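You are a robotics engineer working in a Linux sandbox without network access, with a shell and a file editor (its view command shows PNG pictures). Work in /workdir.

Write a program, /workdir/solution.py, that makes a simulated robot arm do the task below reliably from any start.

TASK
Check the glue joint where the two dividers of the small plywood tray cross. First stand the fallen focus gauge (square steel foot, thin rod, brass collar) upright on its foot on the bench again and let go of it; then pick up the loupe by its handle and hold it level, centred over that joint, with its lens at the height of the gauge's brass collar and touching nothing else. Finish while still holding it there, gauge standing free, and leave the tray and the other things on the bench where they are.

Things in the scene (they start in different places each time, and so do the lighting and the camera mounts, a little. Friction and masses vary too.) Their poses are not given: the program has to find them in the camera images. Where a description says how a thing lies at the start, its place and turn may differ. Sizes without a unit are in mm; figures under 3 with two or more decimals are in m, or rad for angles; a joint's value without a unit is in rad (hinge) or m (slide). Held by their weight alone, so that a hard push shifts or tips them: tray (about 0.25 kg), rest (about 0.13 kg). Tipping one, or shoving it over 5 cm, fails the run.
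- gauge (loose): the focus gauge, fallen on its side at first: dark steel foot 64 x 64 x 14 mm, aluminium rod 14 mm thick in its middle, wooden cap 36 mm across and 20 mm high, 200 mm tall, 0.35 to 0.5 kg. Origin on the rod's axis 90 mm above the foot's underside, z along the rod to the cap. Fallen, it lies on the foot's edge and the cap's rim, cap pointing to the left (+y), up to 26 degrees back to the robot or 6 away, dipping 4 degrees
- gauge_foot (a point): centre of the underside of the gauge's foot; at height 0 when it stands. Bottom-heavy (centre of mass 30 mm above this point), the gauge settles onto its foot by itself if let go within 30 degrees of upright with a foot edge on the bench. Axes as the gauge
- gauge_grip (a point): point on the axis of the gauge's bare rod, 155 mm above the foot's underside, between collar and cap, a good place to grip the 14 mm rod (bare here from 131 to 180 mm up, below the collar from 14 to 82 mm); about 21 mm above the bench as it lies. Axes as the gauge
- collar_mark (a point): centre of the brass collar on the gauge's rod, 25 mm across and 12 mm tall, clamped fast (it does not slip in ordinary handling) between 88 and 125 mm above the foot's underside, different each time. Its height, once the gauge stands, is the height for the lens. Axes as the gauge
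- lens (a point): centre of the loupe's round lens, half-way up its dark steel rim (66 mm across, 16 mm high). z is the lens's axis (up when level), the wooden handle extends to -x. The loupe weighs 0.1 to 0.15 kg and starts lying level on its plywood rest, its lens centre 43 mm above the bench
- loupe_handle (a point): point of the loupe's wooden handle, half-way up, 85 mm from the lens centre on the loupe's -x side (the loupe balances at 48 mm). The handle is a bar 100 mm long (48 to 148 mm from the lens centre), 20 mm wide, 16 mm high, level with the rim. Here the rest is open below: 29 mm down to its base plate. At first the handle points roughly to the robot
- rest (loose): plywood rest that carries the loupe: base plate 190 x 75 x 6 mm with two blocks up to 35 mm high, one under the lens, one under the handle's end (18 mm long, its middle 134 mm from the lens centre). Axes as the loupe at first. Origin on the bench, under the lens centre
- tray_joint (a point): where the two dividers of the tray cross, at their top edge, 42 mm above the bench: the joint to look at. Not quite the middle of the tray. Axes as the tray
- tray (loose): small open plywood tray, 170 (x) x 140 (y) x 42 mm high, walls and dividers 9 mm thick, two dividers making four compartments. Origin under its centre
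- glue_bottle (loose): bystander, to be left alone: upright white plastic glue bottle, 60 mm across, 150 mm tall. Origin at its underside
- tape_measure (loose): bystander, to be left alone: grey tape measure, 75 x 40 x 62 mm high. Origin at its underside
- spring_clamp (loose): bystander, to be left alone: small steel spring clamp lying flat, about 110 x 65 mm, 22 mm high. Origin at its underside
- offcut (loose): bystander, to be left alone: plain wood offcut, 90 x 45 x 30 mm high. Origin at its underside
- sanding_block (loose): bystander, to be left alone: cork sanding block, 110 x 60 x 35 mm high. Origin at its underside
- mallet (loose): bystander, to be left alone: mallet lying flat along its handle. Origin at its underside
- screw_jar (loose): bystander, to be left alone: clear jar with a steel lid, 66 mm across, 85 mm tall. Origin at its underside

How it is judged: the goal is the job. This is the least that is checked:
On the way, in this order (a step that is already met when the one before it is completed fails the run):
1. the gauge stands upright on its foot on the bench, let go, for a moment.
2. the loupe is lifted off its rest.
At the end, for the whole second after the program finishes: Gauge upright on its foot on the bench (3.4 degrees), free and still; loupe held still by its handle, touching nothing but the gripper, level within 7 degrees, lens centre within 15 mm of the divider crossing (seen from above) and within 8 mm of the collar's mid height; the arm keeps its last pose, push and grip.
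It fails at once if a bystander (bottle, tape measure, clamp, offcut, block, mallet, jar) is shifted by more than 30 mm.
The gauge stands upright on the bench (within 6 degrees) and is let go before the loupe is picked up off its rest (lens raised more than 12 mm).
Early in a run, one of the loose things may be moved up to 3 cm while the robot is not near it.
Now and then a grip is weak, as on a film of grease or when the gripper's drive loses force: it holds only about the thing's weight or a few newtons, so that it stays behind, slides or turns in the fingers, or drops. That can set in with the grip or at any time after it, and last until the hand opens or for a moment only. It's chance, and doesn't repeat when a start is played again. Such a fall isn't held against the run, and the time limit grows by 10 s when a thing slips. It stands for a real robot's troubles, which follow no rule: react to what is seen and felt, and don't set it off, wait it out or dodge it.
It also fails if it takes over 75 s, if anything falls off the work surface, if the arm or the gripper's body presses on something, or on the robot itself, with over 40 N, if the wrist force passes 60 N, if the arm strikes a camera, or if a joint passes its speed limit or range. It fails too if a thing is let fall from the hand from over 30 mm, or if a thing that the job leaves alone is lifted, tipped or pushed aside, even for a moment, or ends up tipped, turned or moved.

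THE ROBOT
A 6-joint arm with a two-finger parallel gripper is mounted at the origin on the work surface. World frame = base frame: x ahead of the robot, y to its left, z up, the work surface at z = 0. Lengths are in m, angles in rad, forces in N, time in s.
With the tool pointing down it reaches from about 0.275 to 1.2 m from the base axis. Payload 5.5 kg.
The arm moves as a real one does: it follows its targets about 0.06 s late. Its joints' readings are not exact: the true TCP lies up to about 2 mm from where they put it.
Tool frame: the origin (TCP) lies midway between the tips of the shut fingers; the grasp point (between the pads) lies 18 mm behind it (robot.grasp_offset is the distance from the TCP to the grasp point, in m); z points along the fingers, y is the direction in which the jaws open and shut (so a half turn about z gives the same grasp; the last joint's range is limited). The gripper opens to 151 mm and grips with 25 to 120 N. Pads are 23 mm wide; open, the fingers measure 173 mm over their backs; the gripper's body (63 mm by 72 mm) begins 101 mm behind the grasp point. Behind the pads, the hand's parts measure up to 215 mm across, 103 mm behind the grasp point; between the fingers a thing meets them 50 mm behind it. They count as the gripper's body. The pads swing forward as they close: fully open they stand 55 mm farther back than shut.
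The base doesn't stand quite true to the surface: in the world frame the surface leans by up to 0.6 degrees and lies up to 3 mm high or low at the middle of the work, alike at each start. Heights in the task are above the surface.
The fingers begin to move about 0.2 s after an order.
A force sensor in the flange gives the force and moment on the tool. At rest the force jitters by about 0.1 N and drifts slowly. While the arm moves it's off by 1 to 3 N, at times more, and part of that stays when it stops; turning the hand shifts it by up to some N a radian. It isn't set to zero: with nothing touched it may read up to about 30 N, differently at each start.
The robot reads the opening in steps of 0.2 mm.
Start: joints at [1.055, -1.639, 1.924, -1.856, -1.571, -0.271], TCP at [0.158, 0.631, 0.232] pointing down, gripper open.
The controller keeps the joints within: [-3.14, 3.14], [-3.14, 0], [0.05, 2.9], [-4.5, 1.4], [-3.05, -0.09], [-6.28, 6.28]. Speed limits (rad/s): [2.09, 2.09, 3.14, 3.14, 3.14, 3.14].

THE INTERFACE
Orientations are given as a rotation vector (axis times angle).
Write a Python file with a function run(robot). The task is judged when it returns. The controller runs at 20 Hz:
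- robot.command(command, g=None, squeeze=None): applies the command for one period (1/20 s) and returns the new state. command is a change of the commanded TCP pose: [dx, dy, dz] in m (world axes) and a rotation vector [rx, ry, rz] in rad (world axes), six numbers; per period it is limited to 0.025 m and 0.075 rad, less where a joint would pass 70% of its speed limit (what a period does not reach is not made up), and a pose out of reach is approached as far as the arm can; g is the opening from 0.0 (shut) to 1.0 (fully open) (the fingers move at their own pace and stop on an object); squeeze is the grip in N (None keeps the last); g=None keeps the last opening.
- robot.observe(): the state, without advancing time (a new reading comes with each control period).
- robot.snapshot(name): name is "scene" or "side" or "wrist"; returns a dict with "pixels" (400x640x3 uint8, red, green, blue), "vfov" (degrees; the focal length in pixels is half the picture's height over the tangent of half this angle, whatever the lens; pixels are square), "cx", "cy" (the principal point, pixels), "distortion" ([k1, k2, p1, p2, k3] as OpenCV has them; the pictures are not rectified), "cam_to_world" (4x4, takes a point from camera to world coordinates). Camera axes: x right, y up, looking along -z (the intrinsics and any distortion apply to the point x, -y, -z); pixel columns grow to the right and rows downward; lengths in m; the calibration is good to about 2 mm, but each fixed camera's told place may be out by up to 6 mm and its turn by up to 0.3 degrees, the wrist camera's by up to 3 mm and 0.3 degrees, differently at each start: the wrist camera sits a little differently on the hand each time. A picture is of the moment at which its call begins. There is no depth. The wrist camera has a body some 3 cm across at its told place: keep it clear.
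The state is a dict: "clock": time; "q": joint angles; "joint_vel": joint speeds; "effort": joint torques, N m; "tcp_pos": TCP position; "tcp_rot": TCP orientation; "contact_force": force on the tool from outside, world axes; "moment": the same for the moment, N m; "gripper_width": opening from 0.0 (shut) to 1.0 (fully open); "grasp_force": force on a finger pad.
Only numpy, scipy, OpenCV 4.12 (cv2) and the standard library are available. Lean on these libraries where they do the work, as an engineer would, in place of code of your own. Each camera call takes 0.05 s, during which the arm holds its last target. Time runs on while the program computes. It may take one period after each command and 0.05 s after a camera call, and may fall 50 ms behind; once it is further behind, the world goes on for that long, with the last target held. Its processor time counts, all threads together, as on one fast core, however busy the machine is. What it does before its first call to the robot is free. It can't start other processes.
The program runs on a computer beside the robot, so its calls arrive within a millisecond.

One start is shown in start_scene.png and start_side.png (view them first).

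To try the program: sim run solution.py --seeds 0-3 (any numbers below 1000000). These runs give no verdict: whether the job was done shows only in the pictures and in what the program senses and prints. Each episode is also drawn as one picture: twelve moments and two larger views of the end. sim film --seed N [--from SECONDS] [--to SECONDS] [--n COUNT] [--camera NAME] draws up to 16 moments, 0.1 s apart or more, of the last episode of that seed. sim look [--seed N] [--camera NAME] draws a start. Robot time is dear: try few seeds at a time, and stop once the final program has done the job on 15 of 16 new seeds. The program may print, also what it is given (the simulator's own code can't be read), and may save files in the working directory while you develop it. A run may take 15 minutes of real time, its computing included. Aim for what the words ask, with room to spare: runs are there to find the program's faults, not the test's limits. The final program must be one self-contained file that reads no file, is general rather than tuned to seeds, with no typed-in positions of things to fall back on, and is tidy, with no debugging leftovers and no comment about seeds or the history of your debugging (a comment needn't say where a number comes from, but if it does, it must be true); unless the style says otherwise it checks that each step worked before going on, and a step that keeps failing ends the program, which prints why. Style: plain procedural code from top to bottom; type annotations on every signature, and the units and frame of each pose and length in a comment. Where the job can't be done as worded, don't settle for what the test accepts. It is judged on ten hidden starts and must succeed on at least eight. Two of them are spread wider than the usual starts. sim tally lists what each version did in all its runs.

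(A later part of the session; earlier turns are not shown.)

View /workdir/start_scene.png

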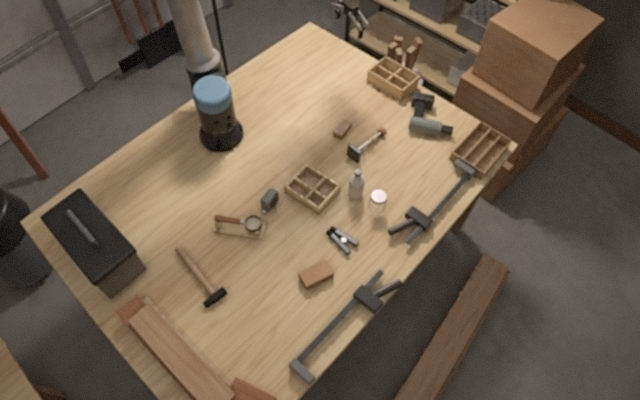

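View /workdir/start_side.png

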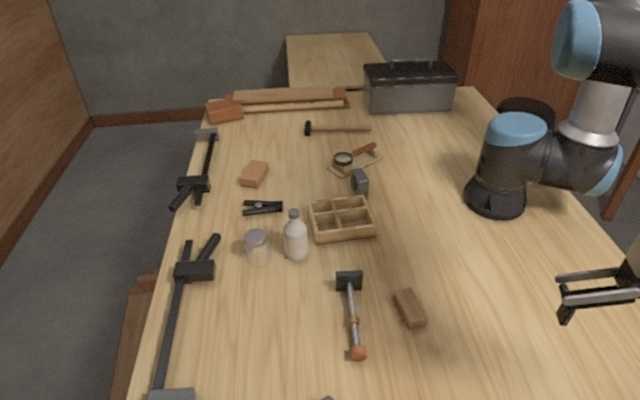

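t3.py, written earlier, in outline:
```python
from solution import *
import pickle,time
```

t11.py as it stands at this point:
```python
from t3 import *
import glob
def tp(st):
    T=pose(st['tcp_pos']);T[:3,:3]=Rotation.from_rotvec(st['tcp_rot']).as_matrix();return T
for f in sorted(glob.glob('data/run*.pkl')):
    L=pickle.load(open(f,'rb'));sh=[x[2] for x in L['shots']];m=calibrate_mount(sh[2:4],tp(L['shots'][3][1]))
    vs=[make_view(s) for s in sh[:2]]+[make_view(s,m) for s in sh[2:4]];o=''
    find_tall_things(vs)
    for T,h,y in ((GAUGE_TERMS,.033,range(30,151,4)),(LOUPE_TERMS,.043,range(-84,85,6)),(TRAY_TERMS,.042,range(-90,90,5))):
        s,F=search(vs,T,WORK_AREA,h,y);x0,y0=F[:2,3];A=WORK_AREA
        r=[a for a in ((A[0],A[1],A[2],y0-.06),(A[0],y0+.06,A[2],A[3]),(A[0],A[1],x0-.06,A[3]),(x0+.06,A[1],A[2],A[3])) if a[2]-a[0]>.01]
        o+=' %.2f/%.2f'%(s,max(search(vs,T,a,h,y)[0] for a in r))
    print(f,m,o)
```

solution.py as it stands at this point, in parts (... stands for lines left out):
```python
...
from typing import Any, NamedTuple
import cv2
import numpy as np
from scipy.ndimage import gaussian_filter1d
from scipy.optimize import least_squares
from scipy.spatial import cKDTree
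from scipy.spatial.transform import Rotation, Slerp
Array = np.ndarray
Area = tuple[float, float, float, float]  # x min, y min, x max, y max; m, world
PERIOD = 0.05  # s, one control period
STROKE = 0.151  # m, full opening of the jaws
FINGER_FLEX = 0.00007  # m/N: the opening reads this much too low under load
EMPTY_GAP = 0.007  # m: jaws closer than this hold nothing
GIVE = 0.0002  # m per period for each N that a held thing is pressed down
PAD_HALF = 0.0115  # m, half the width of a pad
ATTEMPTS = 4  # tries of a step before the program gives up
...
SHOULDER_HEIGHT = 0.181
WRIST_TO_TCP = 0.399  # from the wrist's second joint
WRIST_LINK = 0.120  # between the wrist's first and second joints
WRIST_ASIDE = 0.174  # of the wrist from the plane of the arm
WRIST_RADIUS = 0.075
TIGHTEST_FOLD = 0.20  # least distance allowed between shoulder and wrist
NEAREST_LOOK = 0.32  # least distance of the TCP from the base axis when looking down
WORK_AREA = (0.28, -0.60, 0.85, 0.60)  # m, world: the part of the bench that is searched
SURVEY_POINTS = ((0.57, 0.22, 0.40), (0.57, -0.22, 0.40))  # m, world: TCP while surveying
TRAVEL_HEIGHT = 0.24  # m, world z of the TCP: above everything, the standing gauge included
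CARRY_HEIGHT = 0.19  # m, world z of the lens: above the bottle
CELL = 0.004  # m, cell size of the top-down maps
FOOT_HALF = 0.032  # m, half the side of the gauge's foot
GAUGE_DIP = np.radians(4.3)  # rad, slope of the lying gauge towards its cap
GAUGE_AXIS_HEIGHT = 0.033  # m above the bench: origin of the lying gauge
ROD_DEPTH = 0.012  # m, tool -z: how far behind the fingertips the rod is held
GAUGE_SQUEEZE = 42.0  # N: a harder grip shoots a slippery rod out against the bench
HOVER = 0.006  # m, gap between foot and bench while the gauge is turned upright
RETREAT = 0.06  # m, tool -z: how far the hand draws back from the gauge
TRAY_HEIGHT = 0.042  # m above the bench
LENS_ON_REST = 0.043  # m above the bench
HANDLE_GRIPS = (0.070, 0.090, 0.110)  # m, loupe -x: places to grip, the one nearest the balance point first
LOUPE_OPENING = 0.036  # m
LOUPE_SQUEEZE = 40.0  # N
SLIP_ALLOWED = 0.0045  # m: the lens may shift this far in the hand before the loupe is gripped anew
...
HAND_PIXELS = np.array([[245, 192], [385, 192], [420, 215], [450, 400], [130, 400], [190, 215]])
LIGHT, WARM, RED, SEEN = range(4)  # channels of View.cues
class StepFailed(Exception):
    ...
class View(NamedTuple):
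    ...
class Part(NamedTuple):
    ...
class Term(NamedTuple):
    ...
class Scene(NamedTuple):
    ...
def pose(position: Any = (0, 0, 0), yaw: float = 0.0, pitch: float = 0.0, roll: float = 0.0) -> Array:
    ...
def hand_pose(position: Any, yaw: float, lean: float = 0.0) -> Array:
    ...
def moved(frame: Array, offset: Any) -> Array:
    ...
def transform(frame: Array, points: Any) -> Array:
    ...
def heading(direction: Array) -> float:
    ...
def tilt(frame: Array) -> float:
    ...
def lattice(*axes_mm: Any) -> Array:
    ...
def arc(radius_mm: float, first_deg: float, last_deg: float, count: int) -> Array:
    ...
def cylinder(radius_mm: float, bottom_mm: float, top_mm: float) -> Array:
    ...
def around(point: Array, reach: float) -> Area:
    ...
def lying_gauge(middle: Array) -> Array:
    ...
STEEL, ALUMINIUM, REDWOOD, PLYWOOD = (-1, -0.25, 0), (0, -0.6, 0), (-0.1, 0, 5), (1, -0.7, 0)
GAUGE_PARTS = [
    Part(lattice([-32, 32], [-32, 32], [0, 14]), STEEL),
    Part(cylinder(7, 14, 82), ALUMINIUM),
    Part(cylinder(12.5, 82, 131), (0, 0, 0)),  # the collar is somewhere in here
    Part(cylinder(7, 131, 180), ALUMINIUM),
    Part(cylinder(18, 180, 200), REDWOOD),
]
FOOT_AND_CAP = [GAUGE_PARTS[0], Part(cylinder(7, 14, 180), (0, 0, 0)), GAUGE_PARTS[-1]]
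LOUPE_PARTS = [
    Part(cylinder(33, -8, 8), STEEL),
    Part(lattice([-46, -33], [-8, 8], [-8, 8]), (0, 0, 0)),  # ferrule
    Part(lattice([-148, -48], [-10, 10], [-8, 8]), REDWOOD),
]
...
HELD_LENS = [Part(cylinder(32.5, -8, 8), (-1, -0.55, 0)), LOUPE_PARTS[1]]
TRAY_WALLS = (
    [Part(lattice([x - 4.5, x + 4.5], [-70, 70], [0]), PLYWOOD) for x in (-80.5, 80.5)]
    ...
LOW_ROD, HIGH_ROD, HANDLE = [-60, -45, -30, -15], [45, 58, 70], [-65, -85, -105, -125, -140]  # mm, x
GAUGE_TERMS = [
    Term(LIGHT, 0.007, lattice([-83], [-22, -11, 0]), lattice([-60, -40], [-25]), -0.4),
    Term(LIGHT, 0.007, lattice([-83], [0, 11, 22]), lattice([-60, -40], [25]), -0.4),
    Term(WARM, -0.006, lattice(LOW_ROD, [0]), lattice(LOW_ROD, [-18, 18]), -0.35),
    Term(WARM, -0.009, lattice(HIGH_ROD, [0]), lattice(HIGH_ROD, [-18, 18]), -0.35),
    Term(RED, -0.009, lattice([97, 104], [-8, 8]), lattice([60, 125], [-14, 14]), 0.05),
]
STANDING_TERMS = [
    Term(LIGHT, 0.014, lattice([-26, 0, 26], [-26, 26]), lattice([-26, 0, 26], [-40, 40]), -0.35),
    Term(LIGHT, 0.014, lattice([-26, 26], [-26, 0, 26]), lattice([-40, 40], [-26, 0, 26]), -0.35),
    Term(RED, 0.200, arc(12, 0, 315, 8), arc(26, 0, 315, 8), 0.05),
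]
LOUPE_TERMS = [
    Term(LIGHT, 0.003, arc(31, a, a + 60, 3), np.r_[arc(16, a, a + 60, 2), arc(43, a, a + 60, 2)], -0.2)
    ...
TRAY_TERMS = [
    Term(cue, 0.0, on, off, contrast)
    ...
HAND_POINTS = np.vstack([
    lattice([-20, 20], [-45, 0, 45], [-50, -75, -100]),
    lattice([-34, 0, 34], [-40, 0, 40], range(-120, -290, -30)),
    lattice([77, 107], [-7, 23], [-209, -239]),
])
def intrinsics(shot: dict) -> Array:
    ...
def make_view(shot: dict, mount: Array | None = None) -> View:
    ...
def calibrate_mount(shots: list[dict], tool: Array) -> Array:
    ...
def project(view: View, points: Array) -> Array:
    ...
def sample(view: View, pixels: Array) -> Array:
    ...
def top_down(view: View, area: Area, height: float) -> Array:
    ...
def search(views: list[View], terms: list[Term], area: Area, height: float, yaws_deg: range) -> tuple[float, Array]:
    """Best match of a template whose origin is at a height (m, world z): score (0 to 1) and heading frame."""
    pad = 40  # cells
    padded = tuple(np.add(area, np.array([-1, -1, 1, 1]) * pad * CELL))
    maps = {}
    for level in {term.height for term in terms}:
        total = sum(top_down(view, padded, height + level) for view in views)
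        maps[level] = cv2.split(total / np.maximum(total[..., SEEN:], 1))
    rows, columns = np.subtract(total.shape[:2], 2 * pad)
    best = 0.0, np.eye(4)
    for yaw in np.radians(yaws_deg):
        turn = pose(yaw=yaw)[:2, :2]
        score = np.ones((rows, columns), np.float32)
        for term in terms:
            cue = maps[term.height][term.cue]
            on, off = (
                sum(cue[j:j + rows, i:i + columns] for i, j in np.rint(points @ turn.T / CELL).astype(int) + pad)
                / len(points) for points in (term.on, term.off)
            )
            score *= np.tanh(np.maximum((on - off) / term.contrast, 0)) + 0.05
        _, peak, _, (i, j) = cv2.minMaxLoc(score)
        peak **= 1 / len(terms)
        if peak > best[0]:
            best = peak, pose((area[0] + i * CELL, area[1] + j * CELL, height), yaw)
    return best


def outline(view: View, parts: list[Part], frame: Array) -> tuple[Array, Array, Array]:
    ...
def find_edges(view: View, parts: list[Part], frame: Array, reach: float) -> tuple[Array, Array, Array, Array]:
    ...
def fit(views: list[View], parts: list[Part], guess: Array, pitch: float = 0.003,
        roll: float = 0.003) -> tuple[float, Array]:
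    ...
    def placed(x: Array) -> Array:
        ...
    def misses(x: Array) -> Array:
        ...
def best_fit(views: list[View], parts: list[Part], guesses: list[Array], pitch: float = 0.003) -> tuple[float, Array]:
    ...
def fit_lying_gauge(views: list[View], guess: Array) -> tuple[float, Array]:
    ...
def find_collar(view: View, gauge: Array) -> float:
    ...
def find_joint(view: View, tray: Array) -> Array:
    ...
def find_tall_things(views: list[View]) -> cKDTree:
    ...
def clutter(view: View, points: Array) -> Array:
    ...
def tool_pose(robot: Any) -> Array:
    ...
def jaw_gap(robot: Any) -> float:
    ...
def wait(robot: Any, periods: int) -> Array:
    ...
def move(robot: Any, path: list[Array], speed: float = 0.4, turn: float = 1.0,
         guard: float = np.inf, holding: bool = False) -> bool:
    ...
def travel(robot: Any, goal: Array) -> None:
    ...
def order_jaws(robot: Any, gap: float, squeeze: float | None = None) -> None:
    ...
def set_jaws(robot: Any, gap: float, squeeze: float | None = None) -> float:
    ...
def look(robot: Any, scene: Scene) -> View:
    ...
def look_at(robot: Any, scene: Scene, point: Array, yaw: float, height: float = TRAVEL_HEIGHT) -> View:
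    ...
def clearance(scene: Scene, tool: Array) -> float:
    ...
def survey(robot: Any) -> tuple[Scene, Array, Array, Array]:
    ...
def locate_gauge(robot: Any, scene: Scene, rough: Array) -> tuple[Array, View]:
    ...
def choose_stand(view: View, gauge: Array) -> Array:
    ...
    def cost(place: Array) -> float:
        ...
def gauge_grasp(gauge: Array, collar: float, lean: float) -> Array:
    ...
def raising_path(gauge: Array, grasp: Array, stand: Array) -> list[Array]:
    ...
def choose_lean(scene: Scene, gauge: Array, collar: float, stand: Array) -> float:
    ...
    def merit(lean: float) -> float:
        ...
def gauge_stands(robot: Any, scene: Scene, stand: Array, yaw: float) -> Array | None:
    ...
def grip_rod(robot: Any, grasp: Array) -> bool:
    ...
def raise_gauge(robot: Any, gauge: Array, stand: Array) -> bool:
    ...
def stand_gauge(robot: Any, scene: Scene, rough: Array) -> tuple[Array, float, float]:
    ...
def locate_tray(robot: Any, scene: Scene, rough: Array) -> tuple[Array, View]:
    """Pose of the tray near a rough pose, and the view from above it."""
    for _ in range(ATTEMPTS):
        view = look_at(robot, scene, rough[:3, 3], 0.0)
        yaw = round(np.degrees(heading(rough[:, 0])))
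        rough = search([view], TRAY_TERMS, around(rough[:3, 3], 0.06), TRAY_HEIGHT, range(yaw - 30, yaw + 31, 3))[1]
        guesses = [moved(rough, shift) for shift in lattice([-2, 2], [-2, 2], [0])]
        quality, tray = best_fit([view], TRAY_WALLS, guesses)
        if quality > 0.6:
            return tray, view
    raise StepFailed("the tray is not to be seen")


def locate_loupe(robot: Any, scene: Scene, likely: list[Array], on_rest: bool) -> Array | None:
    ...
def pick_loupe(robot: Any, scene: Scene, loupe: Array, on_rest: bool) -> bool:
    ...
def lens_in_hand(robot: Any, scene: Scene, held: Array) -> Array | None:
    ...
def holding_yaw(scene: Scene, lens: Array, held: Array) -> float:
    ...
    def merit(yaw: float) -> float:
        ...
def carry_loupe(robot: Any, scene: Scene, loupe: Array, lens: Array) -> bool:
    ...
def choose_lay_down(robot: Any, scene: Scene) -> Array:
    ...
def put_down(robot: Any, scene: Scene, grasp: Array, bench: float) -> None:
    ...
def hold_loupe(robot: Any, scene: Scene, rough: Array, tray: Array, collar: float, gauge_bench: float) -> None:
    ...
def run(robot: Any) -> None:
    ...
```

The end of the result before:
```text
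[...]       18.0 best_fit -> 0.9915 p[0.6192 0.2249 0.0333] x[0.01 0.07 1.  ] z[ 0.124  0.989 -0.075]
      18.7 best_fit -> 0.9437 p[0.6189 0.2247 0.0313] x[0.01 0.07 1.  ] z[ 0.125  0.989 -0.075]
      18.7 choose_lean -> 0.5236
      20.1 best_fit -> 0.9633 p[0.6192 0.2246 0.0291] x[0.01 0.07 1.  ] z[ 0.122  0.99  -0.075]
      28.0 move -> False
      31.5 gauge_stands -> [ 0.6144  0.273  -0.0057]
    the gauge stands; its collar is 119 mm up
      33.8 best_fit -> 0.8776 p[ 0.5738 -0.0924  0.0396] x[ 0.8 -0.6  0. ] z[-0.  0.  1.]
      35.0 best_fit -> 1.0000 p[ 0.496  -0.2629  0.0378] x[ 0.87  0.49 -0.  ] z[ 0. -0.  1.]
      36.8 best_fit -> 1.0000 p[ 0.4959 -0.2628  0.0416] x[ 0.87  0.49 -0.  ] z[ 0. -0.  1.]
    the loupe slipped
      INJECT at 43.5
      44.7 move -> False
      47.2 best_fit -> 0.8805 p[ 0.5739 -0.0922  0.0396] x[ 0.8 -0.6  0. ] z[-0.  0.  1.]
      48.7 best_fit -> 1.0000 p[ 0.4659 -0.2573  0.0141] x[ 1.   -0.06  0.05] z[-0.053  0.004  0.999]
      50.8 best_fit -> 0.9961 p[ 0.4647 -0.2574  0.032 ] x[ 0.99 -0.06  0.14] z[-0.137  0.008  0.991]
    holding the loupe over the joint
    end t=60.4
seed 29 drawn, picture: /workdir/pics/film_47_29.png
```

```bash
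cd /workdir; python3 - <<'E'
s=open('solution.py').read()
def rep(a,b,n=1):
    global s
    assert s.count(a)==n,(s.count(a),a); s=s.replace(a,b)
rep('''        rough = search([view], TRAY_TERMS, around(rough[:3, 3], 0.06), TRAY_HEIGHT, range(yaw - 30, yaw + 31, 3))[1]
        guesses = [moved(rough, shift) for shift in lattice([-2, 2], [-2, 2], [0])]
        quality, tray = best_fit([view], TRAY_WALLS, guesses)
        if quality > 0.6:
            return tray, view
''','''        found = search([view], TRAY_TERMS, around(rough[:3, 3], 0.12), TRAY_HEIGHT, range(yaw - 30, yaw + 31, 3))[1]
        guesses = [moved(found, shift) for shift in lattice([-2, 2], [-2, 2], [0])]
        quality, tray = best_fit([view], TRAY_WALLS, guesses)
        if quality > 0.65 and np.linalg.norm((tray - rough)[:2, 3]) < 0.045:
            return tray, view
        rough = found
''')
open('solution.py','w').write(s)
E
cat > t12.py <<'E'
from t3 import *
import glob
def tp(st):
    T=pose(st['tcp_pos']);T[:3,:3]=Rotation.from_rotvec(st['tcp_rot']).as_matrix();return T
for f in sorted(glob.glob('data/run*.pkl')):
    L=pickle.load(open(f,'rb'));sh=[x[2] for x in L['shots']];m=calibrate_mount(sh[2:4],tp(L['shots'][3][1]));o=''
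    for n,st,d in L['shots'][4:]:
        T=tp(st)
        if n=='wrist' and abs(T[2,3]-.24)<.002 and T[0,0]>.99999 and abs(T[1,3])<.16 and st['grasp_force']<1:
            v=make_view(d,m);c=T[:3,3]+(.075,0,0);A=around(c,.12);y=range(-60,61,3)
            s,F=search([v],TRAY_TERMS,A,.042,y);x0,y0=F[:2,3];q,G=fit([v],TRAY_WALLS,F)
            r=[a for a in ((A[0],A[1],A[2],y0-.03),(A[0],y0+.03,A[2],A[3]),(A[0],A[1],x0-.03,A[3]),(x0+.03,A[1],A[2],A[3])) if a[2]-a[0]>.01]
            s2,F2=max((search([v],TRAY_TERMS,a,.042,y) for a in r),key=lambda t:t[0])
            o+=' | %.2f/%.2f q %.2f/%.2f %s'%(s,s2,q,fit([v],TRAY_WALLS,F2)[0],find_joint(v,G)[:2])
    print(f,o)
E
python3 t12.py
```

```text
data/run0.pkl  | 1.05/0.91 q 0.91/0.59 [ 0.014  -0.0125] | 1.05/0.92 q 0.92/0.62 [ 0.014  -0.0125]
data/run1.pkl  | 1.04/0.78 q 0.87/0.51 [ 0.014  -0.0125]
data/run10.pkl  | 1.04/0.83 q 0.95/0.27 [ 0.0145 -0.0125]
data/run12.pkl  | 1.04/0.86 q 0.95/0.51 [ 0.014 -0.012] | 1.04/0.84 q 0.94/0.21 [ 0.014 -0.012]
data/run17.pkl  | 1.05/0.88 q 0.92/0.19 [ 0.014  -0.0125] | 1.04/0.78 q 0.88/0.26 [ 0.0145 -0.0175] | 1.05/0.76 q 0.90/0.23 [ 0.0145 -0.012 ] | 1.05/0.76 q 0.91/0.21 [ 0.0145 -0.0125]
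data/run19.pkl  | 1.04/0.78 q 0.95/0.35 [ 0.0135 -0.012 ]
data/run21.pkl  | 1.04/0.93 q 0.92/0.62 [ 0.0135 -0.0125] | 1.04/0.90 q 0.92/0.60 [ 0.0135 -0.0125]
data/run22.pkl  | 1.04/0.92 q 0.97/0.58 [ 0.0135 -0.0125]
data/run23.pkl  | 1.04/0.80 q 0.94/0.30 [ 0.014 -0.012] | 1.04/0.86 q 0.96/0.23 [ 0.0135 -0.012 ]
data/run24.pkl  | 1.04/0.84 q 0.93/0.20 [ 0.014  -0.0125]
data/run25.pkl  | 1.04/0.86 q 0.96/0.23 [ 0.014 -0.012]
data/run26.pkl  | 1.03/0.72 q 0.96/0.48 [ 0.014  -0.0125]
data/run27.pkl  | 1.04/0.78 q 0.89/0.22 [ 0.0135 -0.0115]
data/run28.pkl  | 1.01/0.80 q 0.85/0.21 [ 0.0135 -0.012 ]
data/run29.pkl  | 1.04/0.82 q 0.88/0.20 [ 0.014 -0.012] | 1.04/0.84 q 0.88/0.18 [ 0.014 -0.012]
data/run3.pkl 
data/run8.pkl  | 1.02/0.87 q 0.90/0.23 [ 0.0145 -0.012 ]
```

```bash
cd /workdir; sed -i 's/if quality > 0.65 and np.linalg.norm((tray/if quality > 0.7 and np.linalg.norm((tray/' solution.py; sim run solution.py --seeds 101-108 | cut -c1-150 | tee f1.txt
```

```text
seed 101: ran (37.1 s, 1.15 s of it while the program computed)
  peaks (forces smoothed over 0.04 s; joint_speed as a share of its limit): {'wrist_N': 9.85, 'joint_speed': 0.51}
  printed:
    the gauge stands; its collar is 102 mm up
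    holding the loupe over the joint
seed 102: ran (46.81 s, 1.86 s of it while the program computed)
  peaks (forces smoothed over 0.04 s; joint_speed as a share of its limit): {'wrist_N': 10.04, 'joint_speed': 0.56}
  printed:
    the gauge stands; its collar is 121 mm up
    the loupe slipped
    holding the loupe over the joint
seed 103: ran (35.54 s, 1.14 s of it while the program computed)
  peaks (forces smoothed over 0.04 s; joint_speed as a share of its limit): {'wrist_N': 12.16, 'joint_speed': 0.43}
  printed:
    the gauge stands; its collar is 97 mm up
    holding the loupe over the joint
seed 104: ran (43.8 s, 1.45 s of it while the program computed)
  peaks (forces smoothed over 0.04 s; joint_speed as a share of its limit): {'wrist_N': 11.96, 'joint_speed': 0.46}
  printed:
    lost the gauge while raising it
    the gauge stands; its collar is 102 mm up
    holding the loupe over the joint
seed 105: ran (36.43 s, 1.32 s of it while the program computed)
  peaks (forces smoothed over 0.04 s; joint_speed as a share of its limit): {'wrist_N': 12.31, 'joint_speed': 0.58}
  printed:
    the gauge stands; its collar is 104 mm up
    holding the loupe over the joint
seed 106: ran (34.75 s, 0.85 s of it while the program computed)
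  peaks (forces smoothed over 0.04 s; joint_speed as a share of its limit): {'wrist_N': 10.81, 'joint_speed': 0.48}
  printed:
    the gauge stands; its collar is 114 mm up
    holding the loupe over the joint
seed 107: ran (35.65 s, 1.3 s of it while the program computed)
  peaks (forces smoothed over 0.04 s; joint_speed as a share of its limit): {'wrist_N': 10.21, 'joint_speed': 0.54}
  printed:
    the gauge stands; its collar is 99 mm up
    holding the loupe over the joint
seed 108: ran (43.23 s, 1.38 s of it while the program computed)
  peaks (forces smoothed over 0.04 s; joint_speed as a share of its limit): {'wrist_N': 10.37, 'joint_speed': 0.55}
  printed:
    lost the gauge while raising it
    the gauge stands; its collar is 100 mm up
    holding the loupe over the joint
seed 101 drawn, picture: /workdir/pics/film_55_101.png
seed 102 drawn, picture: /workdir/pics/film_55_102.png
seed 103 drawn, picture: /workdir/pics/film_55_103.png
seed 104 drawn, picture: /workdir/pics/film_55_104.png
seed 105 drawn, picture: /workdir/pics/film_55_105.png
seed 106 drawn, picture: /workdir/pics/film_55_106.png
seed 107 drawn, picture: /workdir/pics/film_55_107.png
seed 108 drawn, picture: /workdir/pics/film_55_108.png
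8 run
```

```bash
cd /workdir; cat > mon.py <<'E'
import sys,cv2,glob,numpy as np
ims=[]
for s in sys.argv[1:]:
    im=cv2.imread(glob.glob(f'pics/film_*_{s}.png')[-1]);a=np.hstack([im[675:1045,130:450],im[715:1085,700:1060]]);cv2.putText(a,s,(5,25),0,.8,(0,0,255),2);ims.append(a)
ims+=[ims[0]*0]*(-len(ims)%3)
cv2.imwrite('m.png',np.vstack([np.hstack(ims[i:i+3]) for i in range(0,len(ims),3)]))
E
python3 mon.py 101 102 103 104 105 106 107 108
```

View /workdir/m.png

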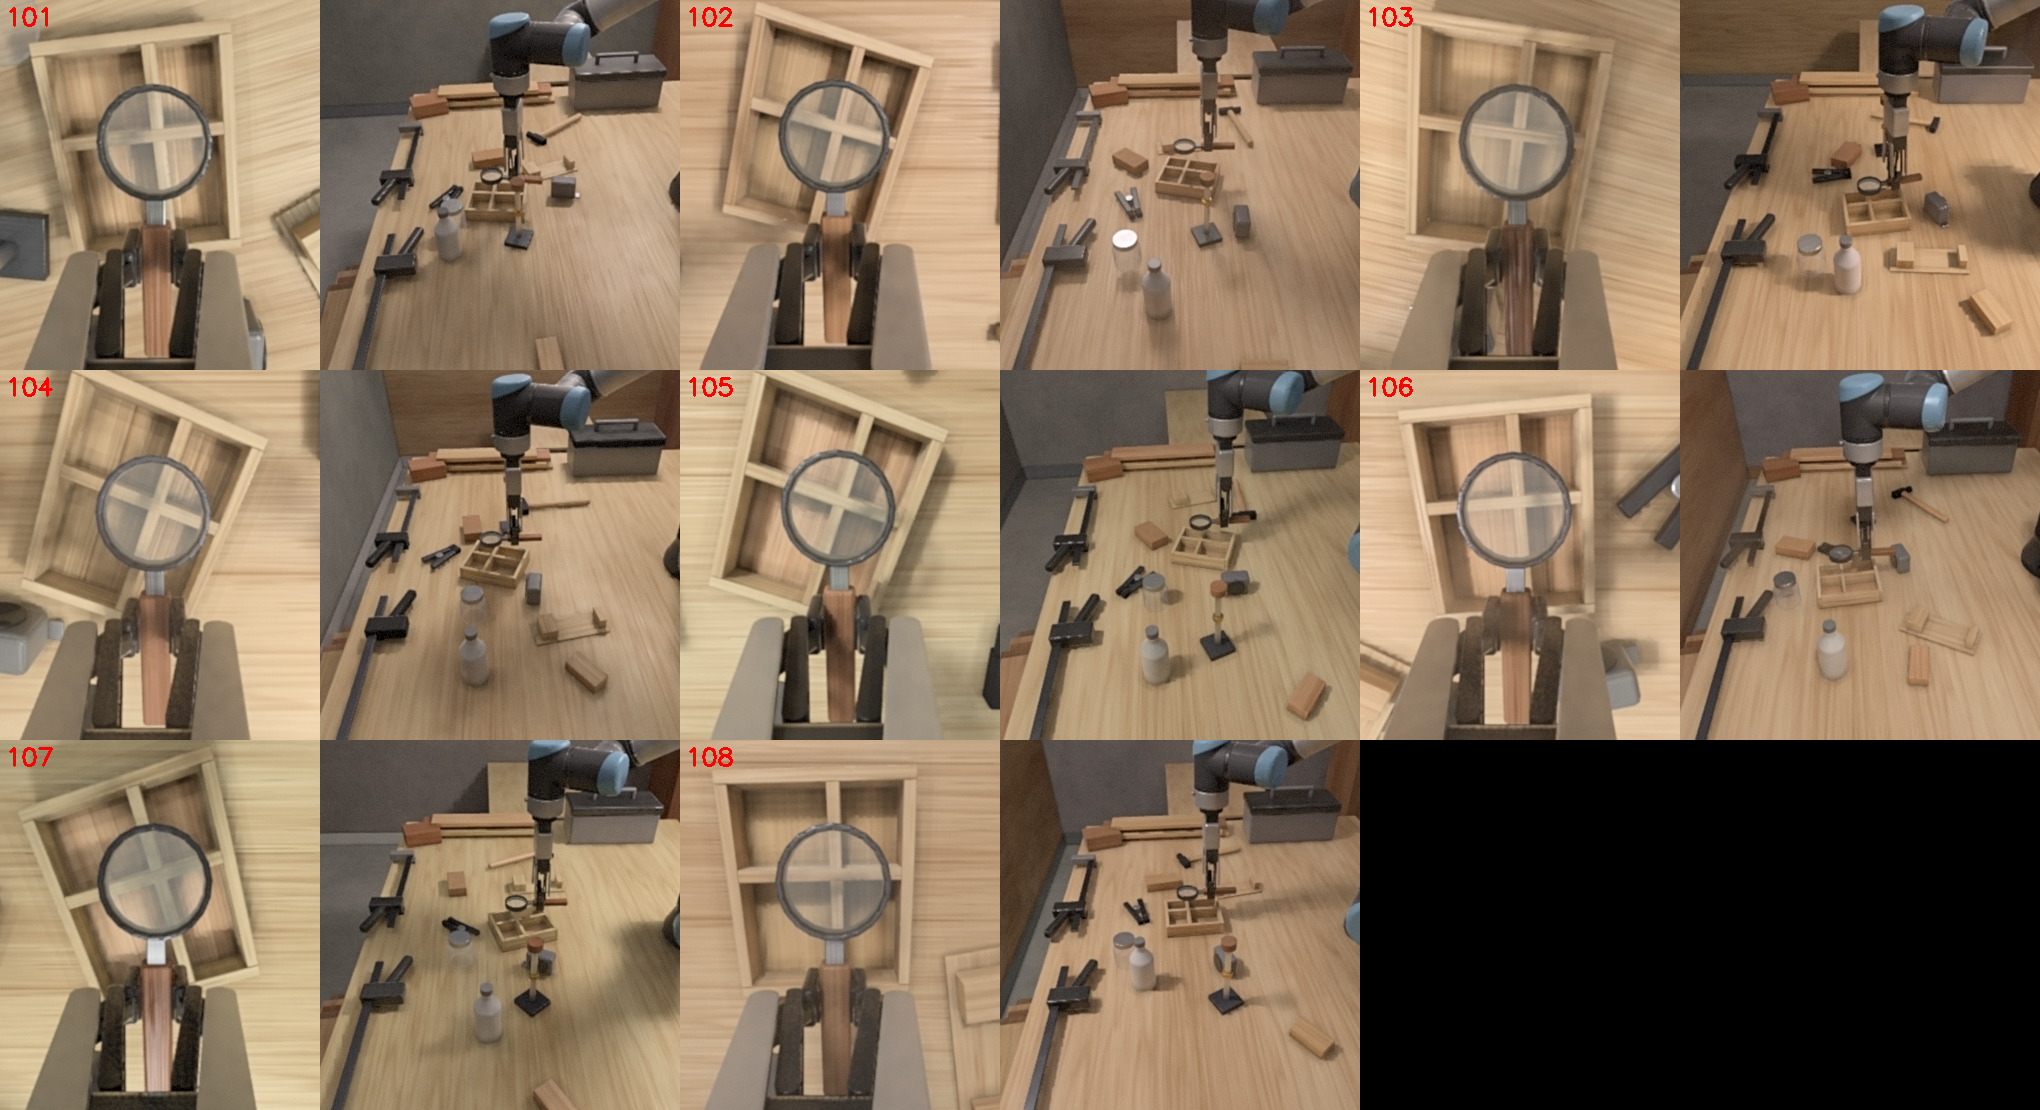

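```bash
cd /workdir; sim run solution.py --seeds 109-116 | cut -c1-150 | grep -v drawn | tee f2.txt; python3 mon.py 109 110 111 112 113 114 115 116; sim film --seed 104 --from 10.3 --to 13.6 --n 8 --camera wrist; sim film --seed 108 --from 10.3 --to 13.6 --n 8 --camera wrist
```

View /workdir/m.png

```text
seed 109: ran (35.34 s, 1.19 s of it while the program computed)
  peaks (forces smoothed over 0.04 s; joint_speed as a share of its limit): {'wrist_N': 11.32, 'joint_speed': 0.4}
  printed:
    the gauge stands; its collar is 124 mm up
    holding the loupe over the joint
seed 110: ran (36.23 s, 1.12 s of it while the program computed)
  peaks (forces smoothed over 0.04 s; joint_speed as a share of its limit): {'wrist_N': 9.83, 'joint_speed': 0.48}
  printed:
    the gauge stands; its collar is 103 mm up
    holding the loupe over the joint
seed 111: ran (34.38 s, 0.97 s of it while the program computed)
  peaks (forces smoothed over 0.04 s; joint_speed as a share of its limit): {'wrist_N': 10.69, 'joint_speed': 0.48}
  printed:
    the gauge stands; its collar is 99 mm up
    holding the loupe over the joint
seed 112: ran (36.88 s, 1.18 s of it while the program computed)
  peaks (forces smoothed over 0.04 s; joint_speed as a share of its limit): {'wrist_N': 11.24, 'joint_speed': 0.41}
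  printed:
    the gauge stands; its collar is 115 mm up
    holding the loupe over the joint
seed 113: ran (47.78 s, 1.52 s of it while the program computed)
  peaks (forces smoothed over 0.04 s; joint_speed as a share of its limit): {'wrist_N': 12.22, 'joint_speed': 0.63}
  printed:
    the gauge stands; its collar is 118 mm up
    the loupe slipped
    holding the loupe over the joint
seed 114: ran (36.09 s, 0.99 s of it while the program computed)
  peaks (forces smoothed over 0.04 s; joint_speed as a share of its limit): {'wrist_N': 10.89, 'joint_speed': 0.63}
  printed:
    the gauge stands; its collar is 100 mm up
    holding the loupe over the joint
seed 115: ran (36.24 s, 1.29 s of it while the program computed)
  peaks (forces smoothed over 0.04 s; joint_speed as a share of its limit): {'wrist_N': 11.0, 'joint_speed': 0.49}
  printed:
    the gauge stands; its collar is 111 mm up
    holding the loupe over the joint
seed 116: ran (24.98 s, 1.18 s of it while the program computed)
  peaks (forces smoothed over 0.04 s; joint_speed as a share of its limit): {'wrist_N': 10.89, 'joint_speed': 0.52}
  printed:
    the gauge stands; its collar is 123 mm up
    giving up: the tray is not to be seen
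8 run
picture: /workdir/pics/part_3_104.png
picture: /workdir/pics/part_4_108.png
```

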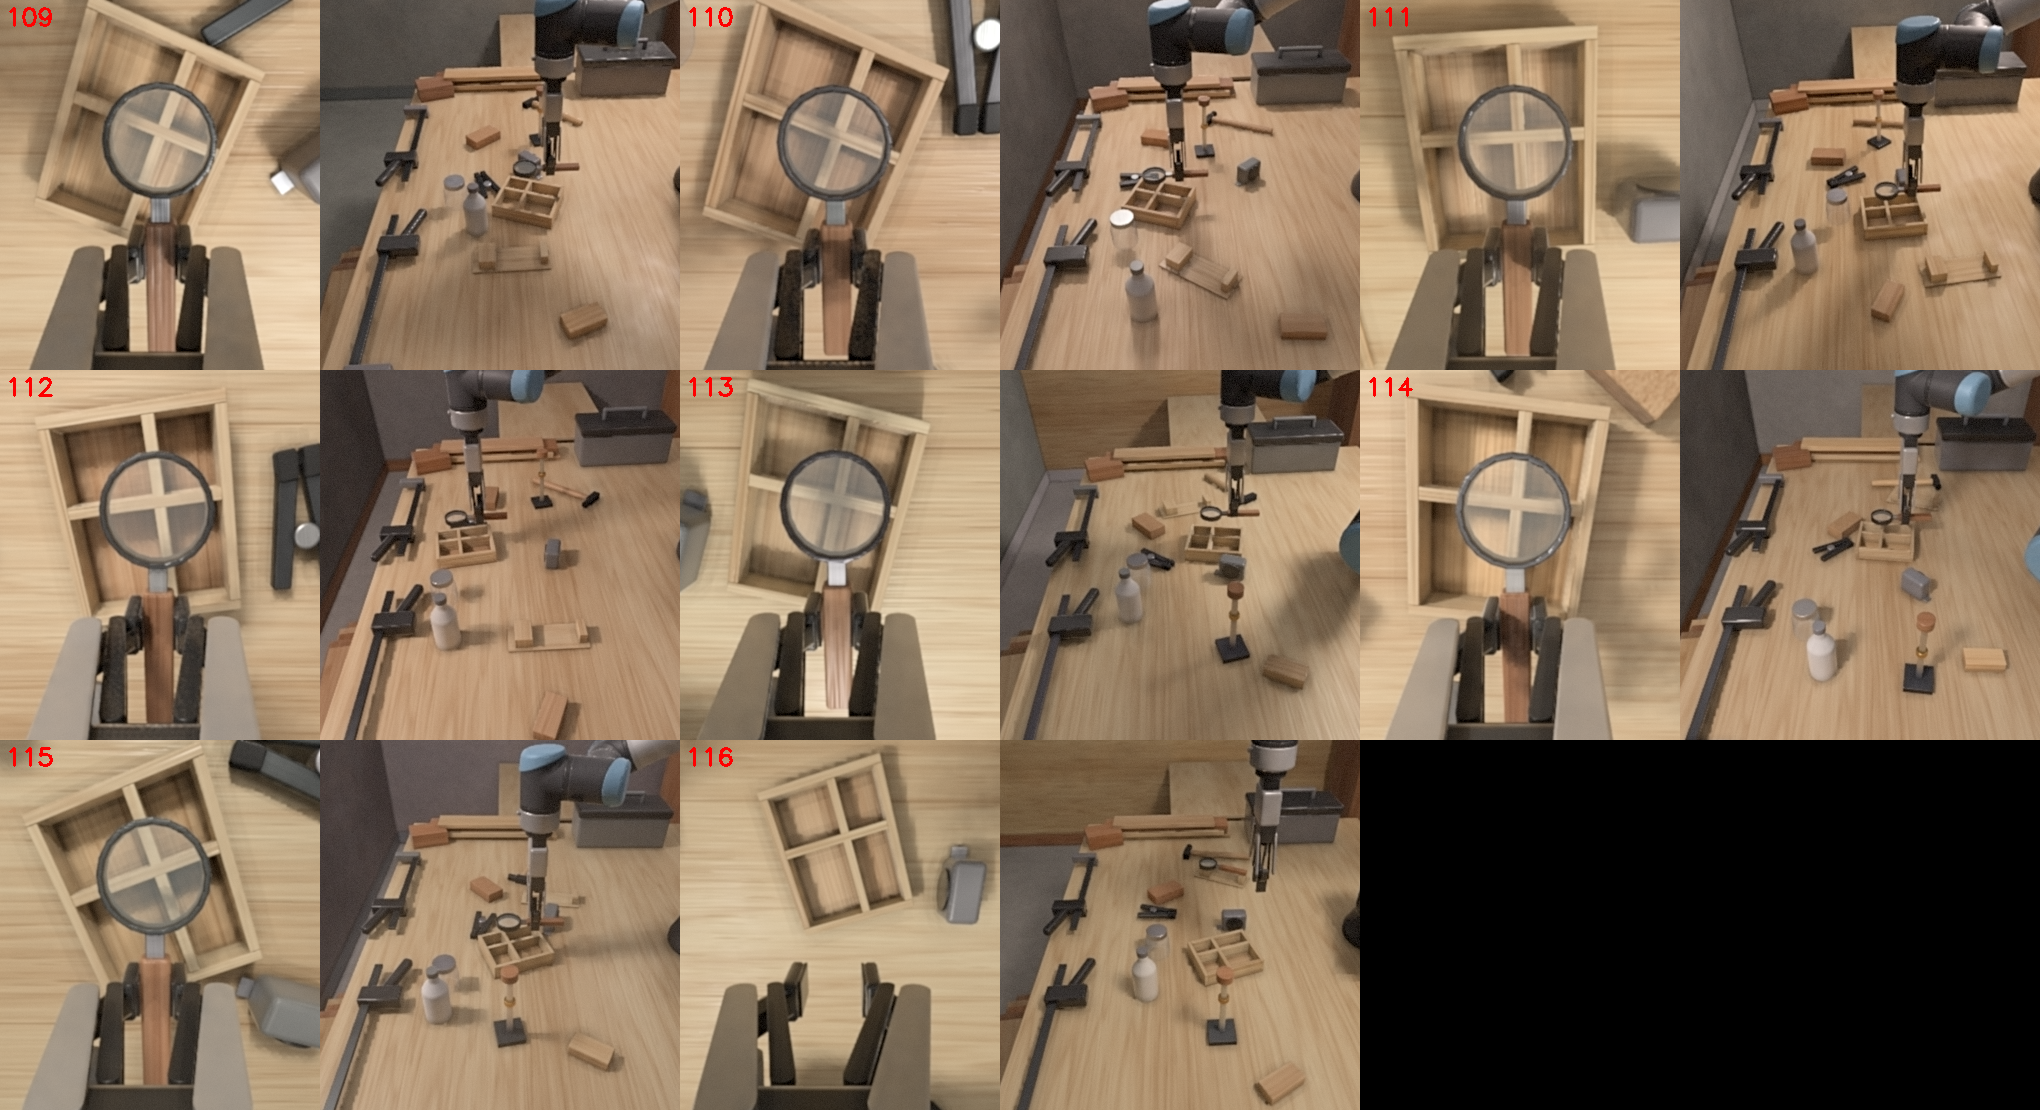

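```bash
cd /workdir; sim film --seed 116 --from 23.5 --to 24.5 --n 1 --camera wrist; python3 - <<'E'
import cv2,glob,numpy as np
print([(f,cv2.imread(f).shape) for f in sorted(glob.glob('pics/part_*'))[-4:]])
top=[]
for s in (103,104,106,109):
    im=cv2.imread(glob.glob(f'pics/film_*_{s}.png')[-1]);a=cv2.resize(im[450:675,900:1200][60:180,90:210],(300,300),interpolation=cv2.INTER_CUBIC);cv2.putText(a,str(s),(5,25),0,.8,(0,0,255),2);top.append(a)
r=[np.hstack(top)]
for f in ('pics/part_3_104.png','pics/part_4_108.png'):
    a=cv2.imread(f);r.append(cv2.resize(a,(1200,a.shape[0]*1200//a.shape[1])))
cv2.imwrite('m2.png',np.vstack(r))
E
```

View /workdir/m2.png

```text
picture: /workdir/pics/part_5_116.png
[('pics/part_2_3.png', (675, 1200, 3)), ('pics/part_3_104.png', (900, 1200, 3)), ('pics/part_4_108.png', (900, 1200, 3)), ('pics/part_5_116.png', (450, 1200, 3))]
```

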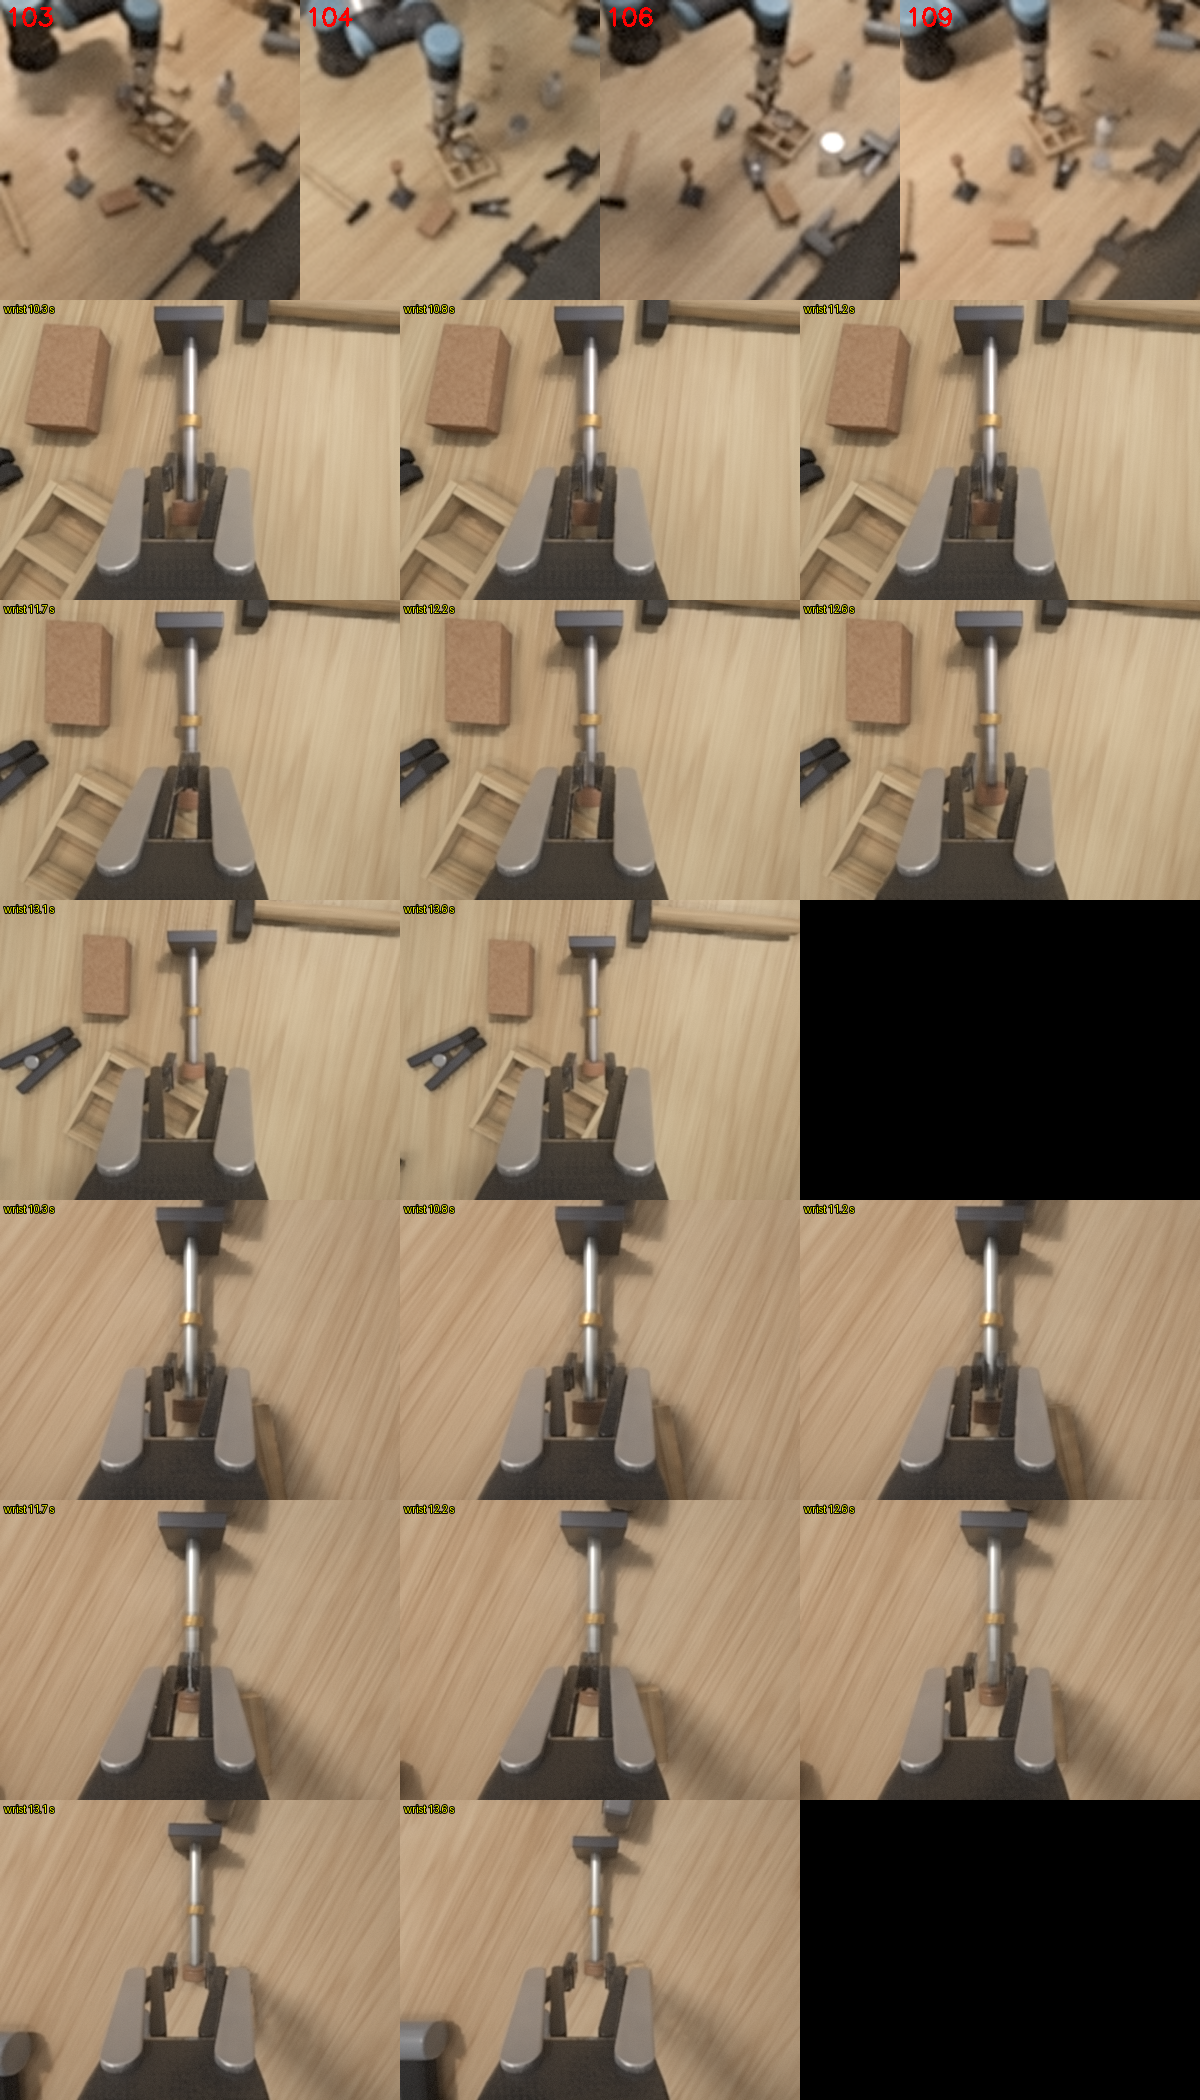

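```bash
cd /workdir; cat > t13.py <<'E'
from t3 import *
im=cv2.imread('pics/part_5_116.png')[:,:600]
full=cv2.resize(cv2.copyMakeBorder(im,0,0,60,60,cv2.BORDER_REPLICATE),(640,400),interpolation=cv2.INTER_AREA)[:,:,::-1].copy()
L=pickle.load(open('data/run28.pkl','rb'))
for n,st,d in L['shots'][4:]:
    if n=='wrist' and abs(st['tcp_pos'][2]-.24)<.002 and abs(st['tcp_pos'][1])<.1 and abs(st['tcp_rot'][1])<.01: break
d=dict(d,pixels=full);v=make_view(d,np.zeros(3));c=st['tcp_pos']+(.075,0,0)
s,F=search([v],TRAY_TERMS,around(c,.12),.042,range(-60,61,3))
q,G=best_fit([v],TRAY_WALLS,[moved(F,x) for x in lattice([-2,2],[-2,2],[0])]);print(s,q,F[:3,3],G[:3,3],find_joint(v,G))
p,n,e,stg=find_edges(v,TRAY_WALLS,G,2);r=np.abs(np.sum((project(v,transform(G,p))-e)*n,1));ok=(r<1.2)&(stg>.025)
outer=(np.abs(p[:,0])>.084)|(np.abs(p[:,1])>.069);print('outer',ok[outer].mean(),'inner',ok[~outer].mean())
cv2.imwrite('m.png',cv2.resize(draw(d,v,TRAY_WALLS,G),None,fx=2,fy=2))
E
python3 t13.py
```

View /workdir/m.png

```text
1.0246848576739873 0.625748502994012 [0.608 0.044 0.042] [0.6082 0.0415 0.0265] [ 0.0135 -0.0125  0.    ]
outer 0.5149700598802395 inner 0.718562874251497
```

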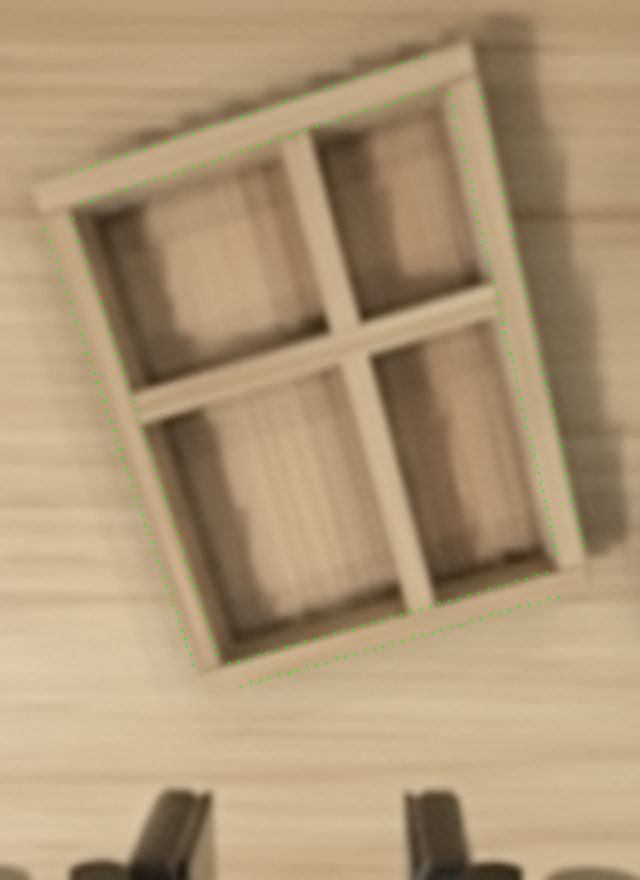

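```bash
cd /workdir; cp solution.py prev.py; python3 - <<'E'
s=open('solution.py').read()
def rep(a,b):
    global s
    assert s.count(a)==1,a; s=s.replace(a,b)
rep('''        found = search([view], TRAY_TERMS, around(rough[:3, 3], 0.12), TRAY_HEIGHT, range(yaw - 30, yaw + 31, 3))[1]
''','''        yaws = range(yaw - 30, yaw + 31, 3)
        score, found = search([view], TRAY_TERMS, around(rough[:3, 3], 0.12), TRAY_HEIGHT, yaws)
''')
rep('''        if quality > 0.7 and np.linalg.norm((tray''','''        # In flat light the outer edges melt into the bench; a clear match of the compartments makes up for them.
        if quality > (0.45 if score > 0.97 else 0.7) and np.linalg.norm((tray''')
rep("score (0 to 1) and heading frame","score (0 to ~1) and heading frame")
open('solution.py','w').write(s)
E
diff prev.py solution.py; awk 'length>120' solution.py; sim run solution.py --seeds 116 | cut -c1-150; python3 -c "
import cv2,glob,os
f=max(glob.glob('pics/film_*_116.png'),key=os.path.getmtime);cv2.imwrite('m.png',cv2.imread(f)[675:])"; sim tally | tail -12
```

View /workdir/m.png

```text
294c294
<     """Best match of a template whose origin is at a height (m, world z): score (0 to 1) and heading frame."""
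---
>     """Best match of a template whose origin is at a height (m, world z): score (0 to ~1) and heading frame."""
749c749,750
<         found = search([view], TRAY_TERMS, around(rough[:3, 3], 0.12), TRAY_HEIGHT, range(yaw - 30, yaw + 31, 3))[1]
---
>         yaws = range(yaw - 30, yaw + 31, 3)
>         score, found = search([view], TRAY_TERMS, around(rough[:3, 3], 0.12), TRAY_HEIGHT, yaws)
752c753,754
<         if quality > 0.7 and np.linalg.norm((tray - rough)[:2, 3]) < 0.045:
---
>         # In flat light the outer edges melt into the bench; a clear match of the compartments makes up for them.
>         if quality > (0.45 if score > 0.97 else 0.7) and np.linalg.norm((tray - rough)[:2, 3]) < 0.045:
seed 116: ran (44.99 s, 1.14 s of it while the program computed)
  peaks (forces smoothed over 0.04 s; joint_speed as a share of its limit): {'wrist_N': 11.15, 'joint_speed': 0.52}
  printed:
    lost the gauge while raising it
    the gauge stands; its collar is 123 mm up
    holding the loupe over the joint
seed 116 drawn, picture: /workdir/pics/film_64_116.png
1 run
version 7, dev.py: 4 runs, on seeds 0-1,8,19; peak wrist force 24 N, highest fall 3 mm, largest shift of a thing to be left alone 0 mm
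version 8, dev.py: 1 runs, on seeds 3; peak wrist force 56 N, highest fall 101 mm, largest shift of a thing to be left alone 0 mm
version 9, dev.py: 1 runs, on seeds 3; peak wrist force 45 N, highest fall 135 mm, largest shift of a thing to be left alone 4 mm
version 10, dev.py: 1 runs, on seeds 12; peak wrist force 11 N, highest fall 85 mm, largest shift of a thing to be left alone 0 mm
version 11, dev.py: 1 runs, on seeds 3; peak wrist force 8 N, highest fall 1 mm, largest shift of a thing to be left alone 0 mm
version 12, dev.py: 1 runs, on seeds 17; peak wrist force 15 N, highest fall 41 mm, largest shift of a thing to be left alone 0 mm
version 13, dev.py: 1 runs, on seeds 17; peak wrist force 14 N, highest fall 34 mm, largest shift of a thing to be left alone 0 mm
version 14, dev.py: 2 runs, on seeds 21-22; peak wrist force 18 N, highest fall 0 mm, largest shift of a thing to be left alone 0 mm
version 15, dev.py: 6 runs, on seeds 23-28; peak wrist force 14 N, highest fall 0 mm, largest shift of a thing to be left alone 0 mm
version 16, dev.py: 1 runs, on seeds 29; peak wrist force 9 N, highest fall 178 mm, largest shift of a thing to be left alone 0 mm
version 17, solution.py: 16 runs, on seeds 101-116; peak wrist force 12 N, highest fall 2 mm, largest shift of a thing to be left alone 0 mm
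version 18, solution.py as it stands: 1 runs, on seeds 116; peak wrist force 11 N, highest fall 2 mm, largest shift of a thing to be left alone 0 mm
```

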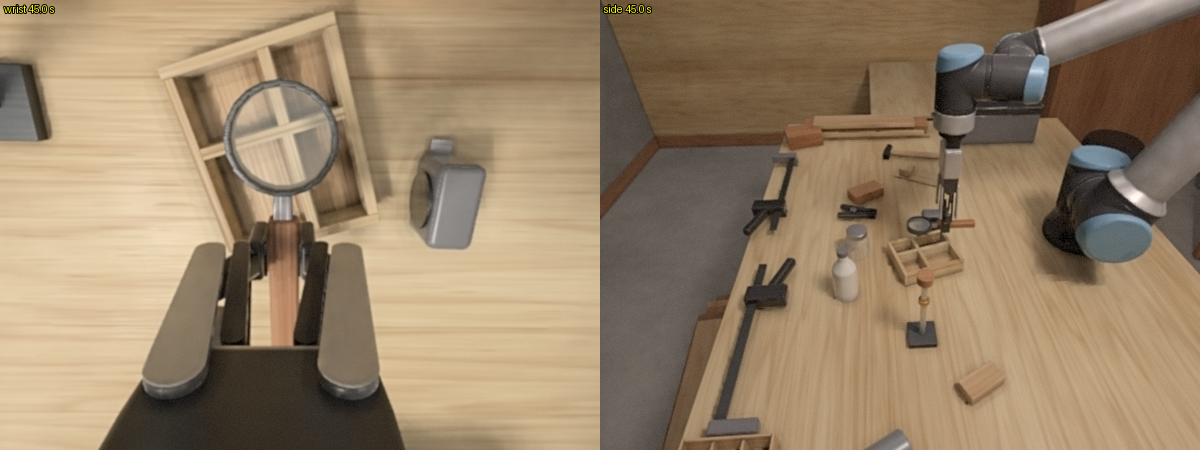

